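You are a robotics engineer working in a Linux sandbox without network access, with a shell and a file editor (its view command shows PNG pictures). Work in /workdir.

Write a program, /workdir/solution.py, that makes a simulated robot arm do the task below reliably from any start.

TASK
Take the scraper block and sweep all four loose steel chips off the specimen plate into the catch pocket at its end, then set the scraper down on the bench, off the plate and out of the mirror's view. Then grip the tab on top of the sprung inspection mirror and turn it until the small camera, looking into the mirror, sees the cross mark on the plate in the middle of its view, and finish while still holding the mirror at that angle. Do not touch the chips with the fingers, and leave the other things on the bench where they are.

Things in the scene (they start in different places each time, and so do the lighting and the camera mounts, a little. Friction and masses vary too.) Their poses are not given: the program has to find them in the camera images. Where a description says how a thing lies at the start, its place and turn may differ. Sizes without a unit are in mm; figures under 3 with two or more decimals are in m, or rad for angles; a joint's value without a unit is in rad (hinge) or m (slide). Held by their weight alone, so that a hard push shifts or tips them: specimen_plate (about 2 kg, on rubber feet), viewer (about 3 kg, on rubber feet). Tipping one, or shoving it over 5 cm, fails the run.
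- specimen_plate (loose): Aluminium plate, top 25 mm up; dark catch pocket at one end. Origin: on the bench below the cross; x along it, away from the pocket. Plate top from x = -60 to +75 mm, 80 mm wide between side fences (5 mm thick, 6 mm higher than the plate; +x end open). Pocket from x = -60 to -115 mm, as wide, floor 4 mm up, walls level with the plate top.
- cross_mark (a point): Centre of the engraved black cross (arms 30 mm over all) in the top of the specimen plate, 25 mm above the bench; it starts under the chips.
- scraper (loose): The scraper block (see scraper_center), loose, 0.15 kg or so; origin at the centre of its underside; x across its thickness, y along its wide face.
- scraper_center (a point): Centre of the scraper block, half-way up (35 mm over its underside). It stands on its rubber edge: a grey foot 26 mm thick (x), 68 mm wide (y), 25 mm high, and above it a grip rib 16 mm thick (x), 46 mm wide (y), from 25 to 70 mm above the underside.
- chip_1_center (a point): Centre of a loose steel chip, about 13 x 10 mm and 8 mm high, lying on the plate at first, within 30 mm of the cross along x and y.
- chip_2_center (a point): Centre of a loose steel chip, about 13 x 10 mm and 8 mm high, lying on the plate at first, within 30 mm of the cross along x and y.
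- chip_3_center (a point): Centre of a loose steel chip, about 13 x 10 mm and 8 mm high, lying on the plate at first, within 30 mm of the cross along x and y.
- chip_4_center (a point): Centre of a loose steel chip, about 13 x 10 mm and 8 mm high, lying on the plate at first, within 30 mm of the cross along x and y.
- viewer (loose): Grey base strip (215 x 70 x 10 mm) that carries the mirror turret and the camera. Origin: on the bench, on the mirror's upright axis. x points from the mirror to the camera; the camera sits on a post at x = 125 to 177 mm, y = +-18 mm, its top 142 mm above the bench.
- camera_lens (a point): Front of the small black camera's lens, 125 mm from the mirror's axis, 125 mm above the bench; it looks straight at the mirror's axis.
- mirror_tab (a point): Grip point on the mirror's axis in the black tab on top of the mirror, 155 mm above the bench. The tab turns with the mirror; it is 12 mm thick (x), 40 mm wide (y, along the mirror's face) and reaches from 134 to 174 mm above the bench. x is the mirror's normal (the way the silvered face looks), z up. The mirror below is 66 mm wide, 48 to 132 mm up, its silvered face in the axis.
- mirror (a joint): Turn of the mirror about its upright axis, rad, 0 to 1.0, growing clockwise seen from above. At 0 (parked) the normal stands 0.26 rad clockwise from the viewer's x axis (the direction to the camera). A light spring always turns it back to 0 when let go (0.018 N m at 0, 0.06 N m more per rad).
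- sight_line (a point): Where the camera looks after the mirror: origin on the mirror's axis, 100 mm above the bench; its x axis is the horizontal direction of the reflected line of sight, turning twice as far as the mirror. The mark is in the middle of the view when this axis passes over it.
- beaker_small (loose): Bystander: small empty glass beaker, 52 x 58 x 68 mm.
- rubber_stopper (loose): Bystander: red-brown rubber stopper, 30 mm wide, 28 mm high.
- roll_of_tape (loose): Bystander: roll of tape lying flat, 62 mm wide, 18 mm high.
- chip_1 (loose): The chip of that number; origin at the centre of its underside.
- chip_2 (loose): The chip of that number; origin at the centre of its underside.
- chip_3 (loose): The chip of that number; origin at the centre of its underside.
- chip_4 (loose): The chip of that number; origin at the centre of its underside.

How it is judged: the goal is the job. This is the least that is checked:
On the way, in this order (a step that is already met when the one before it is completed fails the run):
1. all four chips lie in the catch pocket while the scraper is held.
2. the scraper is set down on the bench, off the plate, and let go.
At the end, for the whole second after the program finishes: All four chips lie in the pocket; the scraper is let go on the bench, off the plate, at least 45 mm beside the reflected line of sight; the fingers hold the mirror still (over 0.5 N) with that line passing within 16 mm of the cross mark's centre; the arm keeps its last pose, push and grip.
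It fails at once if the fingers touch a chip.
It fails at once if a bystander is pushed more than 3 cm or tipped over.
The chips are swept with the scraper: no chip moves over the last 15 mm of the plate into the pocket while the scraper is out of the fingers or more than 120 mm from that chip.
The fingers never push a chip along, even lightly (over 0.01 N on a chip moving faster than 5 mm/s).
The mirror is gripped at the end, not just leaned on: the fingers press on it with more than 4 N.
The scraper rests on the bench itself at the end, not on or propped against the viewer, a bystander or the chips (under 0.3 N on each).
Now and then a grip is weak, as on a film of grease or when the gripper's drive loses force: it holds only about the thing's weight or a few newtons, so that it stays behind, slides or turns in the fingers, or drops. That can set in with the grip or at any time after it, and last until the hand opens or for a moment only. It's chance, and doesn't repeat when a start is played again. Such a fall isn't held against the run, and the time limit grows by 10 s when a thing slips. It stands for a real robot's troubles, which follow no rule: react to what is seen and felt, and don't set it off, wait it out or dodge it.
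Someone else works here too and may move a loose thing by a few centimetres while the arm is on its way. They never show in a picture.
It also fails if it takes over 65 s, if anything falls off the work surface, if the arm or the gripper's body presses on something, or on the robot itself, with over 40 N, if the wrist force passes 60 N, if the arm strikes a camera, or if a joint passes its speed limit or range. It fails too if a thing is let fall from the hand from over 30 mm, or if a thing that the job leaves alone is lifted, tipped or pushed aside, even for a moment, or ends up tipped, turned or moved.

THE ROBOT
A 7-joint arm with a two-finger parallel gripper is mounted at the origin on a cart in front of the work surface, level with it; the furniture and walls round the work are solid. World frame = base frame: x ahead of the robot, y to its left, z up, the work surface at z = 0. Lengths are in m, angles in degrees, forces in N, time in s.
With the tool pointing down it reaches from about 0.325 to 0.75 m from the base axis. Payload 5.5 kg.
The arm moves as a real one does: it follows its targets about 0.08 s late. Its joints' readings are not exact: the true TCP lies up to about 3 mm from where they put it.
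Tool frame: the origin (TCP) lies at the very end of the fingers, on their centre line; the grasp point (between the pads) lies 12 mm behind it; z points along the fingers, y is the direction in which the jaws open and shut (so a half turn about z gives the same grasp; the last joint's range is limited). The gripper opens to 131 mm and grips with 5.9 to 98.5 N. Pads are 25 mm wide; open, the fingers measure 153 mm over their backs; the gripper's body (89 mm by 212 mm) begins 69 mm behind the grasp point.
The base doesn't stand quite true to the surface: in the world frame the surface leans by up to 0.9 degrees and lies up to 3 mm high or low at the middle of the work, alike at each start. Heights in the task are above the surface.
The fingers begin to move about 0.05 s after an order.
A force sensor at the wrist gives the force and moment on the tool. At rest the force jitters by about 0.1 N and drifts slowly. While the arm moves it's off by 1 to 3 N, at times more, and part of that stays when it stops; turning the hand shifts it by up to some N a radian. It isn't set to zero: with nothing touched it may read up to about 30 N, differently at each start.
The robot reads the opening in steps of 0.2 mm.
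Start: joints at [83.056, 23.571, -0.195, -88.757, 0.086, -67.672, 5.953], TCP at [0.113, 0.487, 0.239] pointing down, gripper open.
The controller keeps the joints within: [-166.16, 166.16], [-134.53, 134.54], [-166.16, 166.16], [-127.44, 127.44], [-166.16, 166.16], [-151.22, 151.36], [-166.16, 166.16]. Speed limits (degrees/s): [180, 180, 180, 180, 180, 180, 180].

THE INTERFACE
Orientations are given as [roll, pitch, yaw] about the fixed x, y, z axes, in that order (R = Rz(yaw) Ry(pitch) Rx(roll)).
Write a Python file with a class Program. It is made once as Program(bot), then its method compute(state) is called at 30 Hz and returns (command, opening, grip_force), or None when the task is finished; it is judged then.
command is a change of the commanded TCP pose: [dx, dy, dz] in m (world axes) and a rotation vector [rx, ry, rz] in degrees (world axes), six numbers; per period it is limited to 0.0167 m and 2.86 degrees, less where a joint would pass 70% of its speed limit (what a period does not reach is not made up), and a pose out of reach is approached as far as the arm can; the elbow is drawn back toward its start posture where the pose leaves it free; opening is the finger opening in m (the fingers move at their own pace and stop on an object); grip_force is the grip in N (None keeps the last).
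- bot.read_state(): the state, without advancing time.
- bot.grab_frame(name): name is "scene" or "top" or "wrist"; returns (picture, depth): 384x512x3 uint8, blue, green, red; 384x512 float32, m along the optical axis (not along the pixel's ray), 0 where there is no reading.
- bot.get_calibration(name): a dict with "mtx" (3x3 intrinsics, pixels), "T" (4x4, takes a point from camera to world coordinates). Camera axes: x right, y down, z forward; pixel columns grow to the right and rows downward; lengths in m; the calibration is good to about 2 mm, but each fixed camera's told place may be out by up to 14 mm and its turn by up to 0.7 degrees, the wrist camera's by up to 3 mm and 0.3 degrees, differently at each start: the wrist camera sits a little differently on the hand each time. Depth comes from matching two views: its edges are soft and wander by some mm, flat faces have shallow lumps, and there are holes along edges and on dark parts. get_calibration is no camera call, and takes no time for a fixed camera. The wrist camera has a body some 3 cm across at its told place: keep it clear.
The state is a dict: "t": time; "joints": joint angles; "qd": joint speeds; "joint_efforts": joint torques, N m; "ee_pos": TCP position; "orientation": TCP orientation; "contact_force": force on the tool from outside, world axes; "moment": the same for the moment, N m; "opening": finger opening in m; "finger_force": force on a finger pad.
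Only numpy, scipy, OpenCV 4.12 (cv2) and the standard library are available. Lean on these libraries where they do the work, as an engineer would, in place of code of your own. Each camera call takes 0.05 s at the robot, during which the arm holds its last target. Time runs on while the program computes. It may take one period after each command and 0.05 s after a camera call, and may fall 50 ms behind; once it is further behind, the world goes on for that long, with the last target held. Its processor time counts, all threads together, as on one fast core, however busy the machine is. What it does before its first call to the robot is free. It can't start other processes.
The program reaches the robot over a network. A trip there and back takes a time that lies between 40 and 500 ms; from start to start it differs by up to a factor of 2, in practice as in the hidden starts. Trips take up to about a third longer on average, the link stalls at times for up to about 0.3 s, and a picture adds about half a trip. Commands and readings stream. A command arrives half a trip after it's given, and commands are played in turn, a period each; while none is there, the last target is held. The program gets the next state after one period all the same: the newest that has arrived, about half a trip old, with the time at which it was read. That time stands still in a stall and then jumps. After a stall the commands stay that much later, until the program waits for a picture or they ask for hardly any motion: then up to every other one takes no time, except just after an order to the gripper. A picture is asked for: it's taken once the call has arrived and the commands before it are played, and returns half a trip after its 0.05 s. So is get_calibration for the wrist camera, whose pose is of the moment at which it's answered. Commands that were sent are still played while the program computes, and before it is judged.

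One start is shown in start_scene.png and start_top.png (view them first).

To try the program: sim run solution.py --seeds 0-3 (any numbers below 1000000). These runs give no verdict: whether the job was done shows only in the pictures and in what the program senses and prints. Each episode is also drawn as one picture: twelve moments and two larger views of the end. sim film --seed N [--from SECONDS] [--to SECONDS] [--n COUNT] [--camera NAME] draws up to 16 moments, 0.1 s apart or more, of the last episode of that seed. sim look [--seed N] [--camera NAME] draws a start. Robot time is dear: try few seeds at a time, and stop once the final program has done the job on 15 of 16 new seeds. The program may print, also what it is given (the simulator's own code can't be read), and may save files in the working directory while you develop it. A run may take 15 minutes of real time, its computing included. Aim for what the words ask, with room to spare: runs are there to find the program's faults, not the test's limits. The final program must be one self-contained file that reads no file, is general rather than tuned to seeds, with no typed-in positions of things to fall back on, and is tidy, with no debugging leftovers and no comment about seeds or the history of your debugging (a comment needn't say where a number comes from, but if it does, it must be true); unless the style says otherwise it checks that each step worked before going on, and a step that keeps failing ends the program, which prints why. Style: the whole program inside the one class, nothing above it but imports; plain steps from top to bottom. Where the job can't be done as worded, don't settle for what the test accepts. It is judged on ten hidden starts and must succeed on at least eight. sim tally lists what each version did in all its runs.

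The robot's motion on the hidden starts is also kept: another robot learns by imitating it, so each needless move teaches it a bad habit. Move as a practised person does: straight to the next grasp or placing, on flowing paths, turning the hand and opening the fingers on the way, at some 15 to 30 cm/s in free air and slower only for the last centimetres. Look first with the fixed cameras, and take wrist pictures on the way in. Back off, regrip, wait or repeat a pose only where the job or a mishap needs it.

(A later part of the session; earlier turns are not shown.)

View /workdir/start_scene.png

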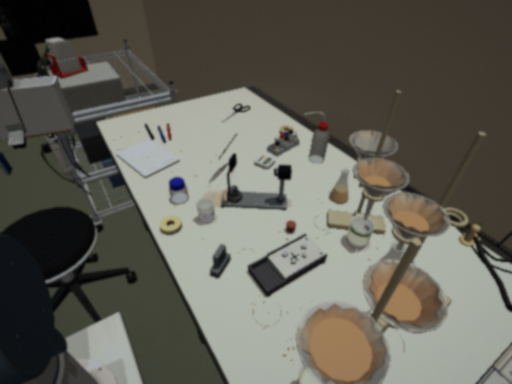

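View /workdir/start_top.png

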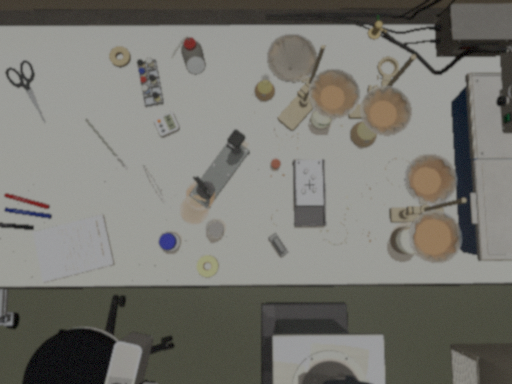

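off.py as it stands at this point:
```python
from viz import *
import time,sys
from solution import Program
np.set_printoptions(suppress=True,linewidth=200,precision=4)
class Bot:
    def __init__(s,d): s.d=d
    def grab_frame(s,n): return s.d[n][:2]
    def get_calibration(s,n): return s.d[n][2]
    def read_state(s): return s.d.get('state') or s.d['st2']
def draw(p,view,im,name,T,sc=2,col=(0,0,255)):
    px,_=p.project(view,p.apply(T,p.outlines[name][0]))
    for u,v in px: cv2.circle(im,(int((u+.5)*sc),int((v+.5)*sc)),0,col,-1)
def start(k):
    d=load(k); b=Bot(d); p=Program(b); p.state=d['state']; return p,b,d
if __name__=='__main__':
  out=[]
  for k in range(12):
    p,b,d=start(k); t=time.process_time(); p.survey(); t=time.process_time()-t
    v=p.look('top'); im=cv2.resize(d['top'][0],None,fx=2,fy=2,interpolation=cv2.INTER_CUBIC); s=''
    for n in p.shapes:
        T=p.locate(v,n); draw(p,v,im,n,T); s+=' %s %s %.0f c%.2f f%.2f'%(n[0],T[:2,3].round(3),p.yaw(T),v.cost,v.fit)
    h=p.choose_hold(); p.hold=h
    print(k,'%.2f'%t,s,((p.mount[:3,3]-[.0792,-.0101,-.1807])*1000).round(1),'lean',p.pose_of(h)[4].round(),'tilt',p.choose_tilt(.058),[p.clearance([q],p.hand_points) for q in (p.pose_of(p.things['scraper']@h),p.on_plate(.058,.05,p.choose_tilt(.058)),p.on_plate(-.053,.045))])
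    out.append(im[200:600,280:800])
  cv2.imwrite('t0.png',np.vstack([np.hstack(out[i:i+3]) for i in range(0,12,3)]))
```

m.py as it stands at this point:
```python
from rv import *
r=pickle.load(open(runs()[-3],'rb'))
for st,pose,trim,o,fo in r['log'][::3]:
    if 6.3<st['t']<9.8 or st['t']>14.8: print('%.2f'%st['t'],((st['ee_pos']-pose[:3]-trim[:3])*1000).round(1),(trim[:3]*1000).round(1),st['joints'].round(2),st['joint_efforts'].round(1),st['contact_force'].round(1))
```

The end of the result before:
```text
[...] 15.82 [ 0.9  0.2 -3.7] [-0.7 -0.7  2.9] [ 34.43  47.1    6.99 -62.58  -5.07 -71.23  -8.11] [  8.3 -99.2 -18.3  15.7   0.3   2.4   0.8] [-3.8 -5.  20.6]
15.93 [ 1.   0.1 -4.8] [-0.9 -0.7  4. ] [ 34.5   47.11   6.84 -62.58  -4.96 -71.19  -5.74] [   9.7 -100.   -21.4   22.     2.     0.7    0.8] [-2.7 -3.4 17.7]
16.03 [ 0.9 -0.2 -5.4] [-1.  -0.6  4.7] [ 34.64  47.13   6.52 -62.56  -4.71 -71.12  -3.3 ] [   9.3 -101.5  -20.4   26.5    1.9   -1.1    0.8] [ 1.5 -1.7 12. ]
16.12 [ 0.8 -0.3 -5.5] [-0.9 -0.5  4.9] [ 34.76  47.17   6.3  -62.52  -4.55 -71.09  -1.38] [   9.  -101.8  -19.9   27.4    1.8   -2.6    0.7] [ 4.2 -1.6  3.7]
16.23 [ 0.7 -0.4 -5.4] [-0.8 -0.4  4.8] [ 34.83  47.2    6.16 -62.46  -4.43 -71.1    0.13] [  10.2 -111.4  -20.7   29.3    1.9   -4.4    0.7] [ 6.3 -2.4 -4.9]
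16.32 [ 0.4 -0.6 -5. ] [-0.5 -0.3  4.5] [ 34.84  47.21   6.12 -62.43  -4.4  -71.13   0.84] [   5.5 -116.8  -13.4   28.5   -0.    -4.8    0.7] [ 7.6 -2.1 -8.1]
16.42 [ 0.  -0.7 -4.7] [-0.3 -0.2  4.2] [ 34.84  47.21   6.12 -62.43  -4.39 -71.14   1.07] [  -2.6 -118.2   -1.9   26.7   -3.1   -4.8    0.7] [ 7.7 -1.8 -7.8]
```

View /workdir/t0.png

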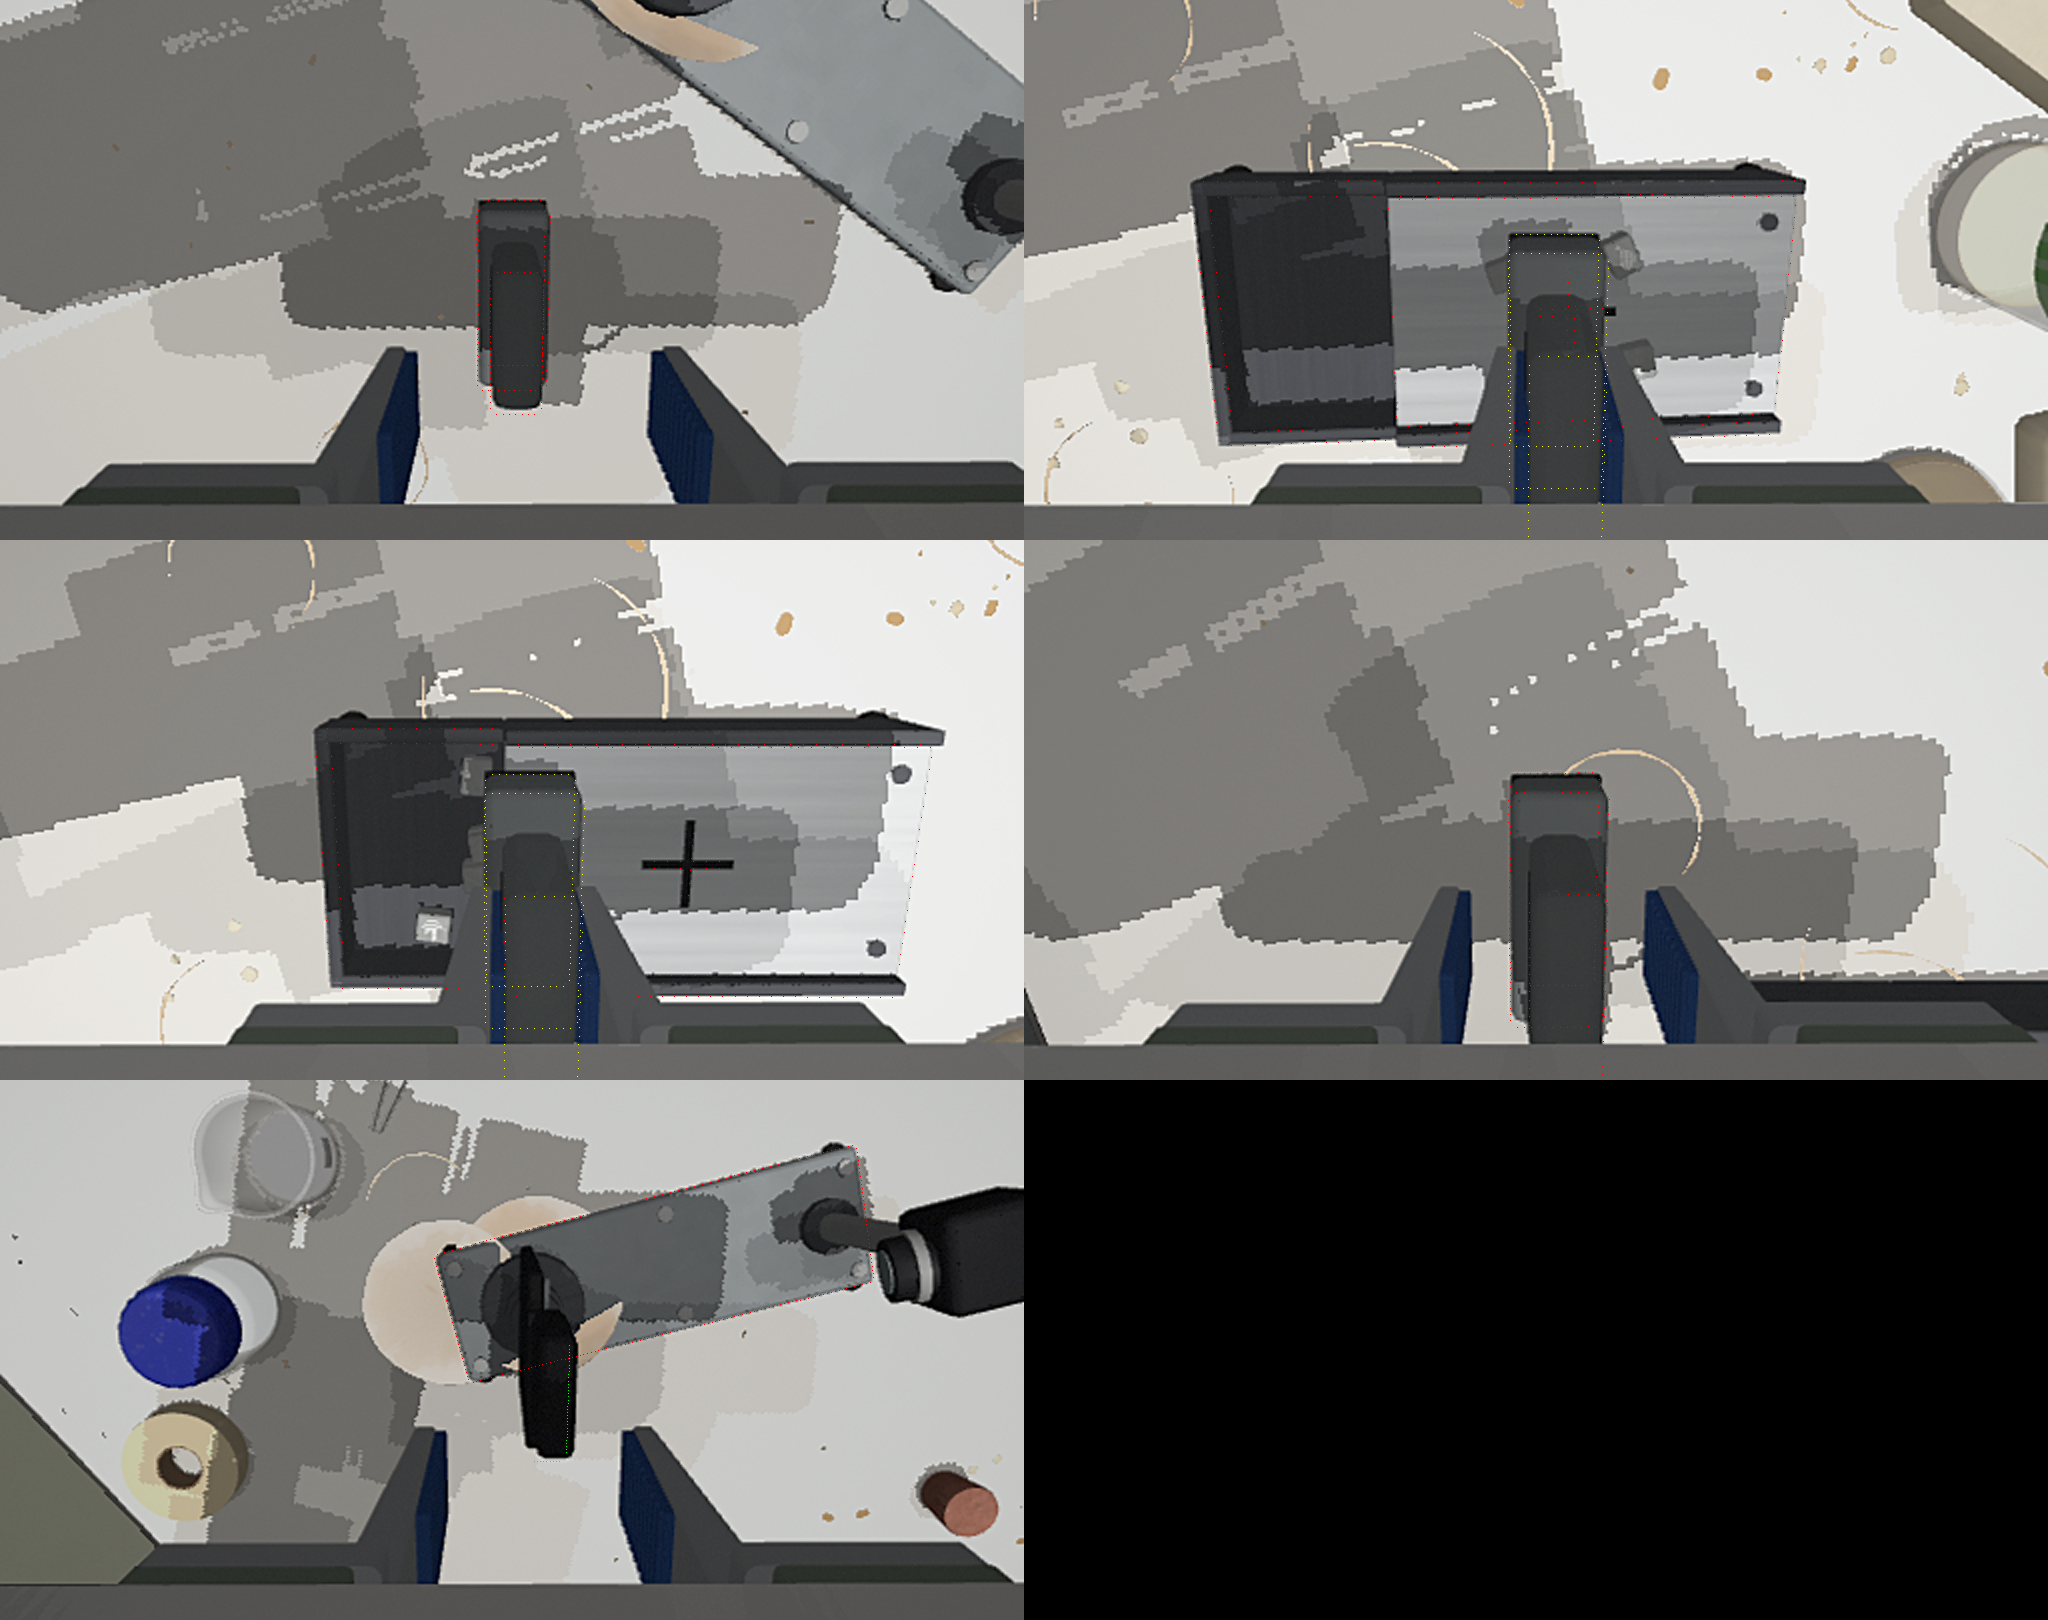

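```bash
cd /workdir; cat > m.py <<'E'
from off import *
for k in range(12):
    q,b,d=start(k); v=q.look('top'); s=[]
    for n in q.shapes:
        A=q.locate(v,n); fe=q.fit_edges; q.fit_edges=lambda v,T,o,m:(T,0); B=q.locate(v,n); q.fit_edges=fe
        s+=list((A-B)[:2,3]*1000)
    print(np.round(s,1))
E
python3 m.py
```

```text
[-1.3  0.1  6.1  8.8 -7.  -9. ]
[ 2.3  1.1 -2.8  4.8 -4.4 -1.1]
[-1.3  8.5 -0.1  2.4 -4.1 -3.9]
[-3.7  2.6  2.7 -2.   4.4  2.2]
[-2.9 -0.2 -1.3  2.7  0.8  8.8]
[-1.3  9.2  2.2  5.3 -5.8  0.8]
[-3.1 -0.4 -3.8  4.  -4.5  7.6]
[-0.4  2.5  0.1  4.5 -5.4 -2.5]
[-2.2  8.1  1.8  1.6 -0.8  5.9]
[-0.1  4.3 -0.9  4.6 -1.1 -3.7]
[-4.2 -3.7 -2.5 -0.3 -0.7  4. ]
[-0.2 -2.5 -1.7 -1.8 -3.9  4.7]
```

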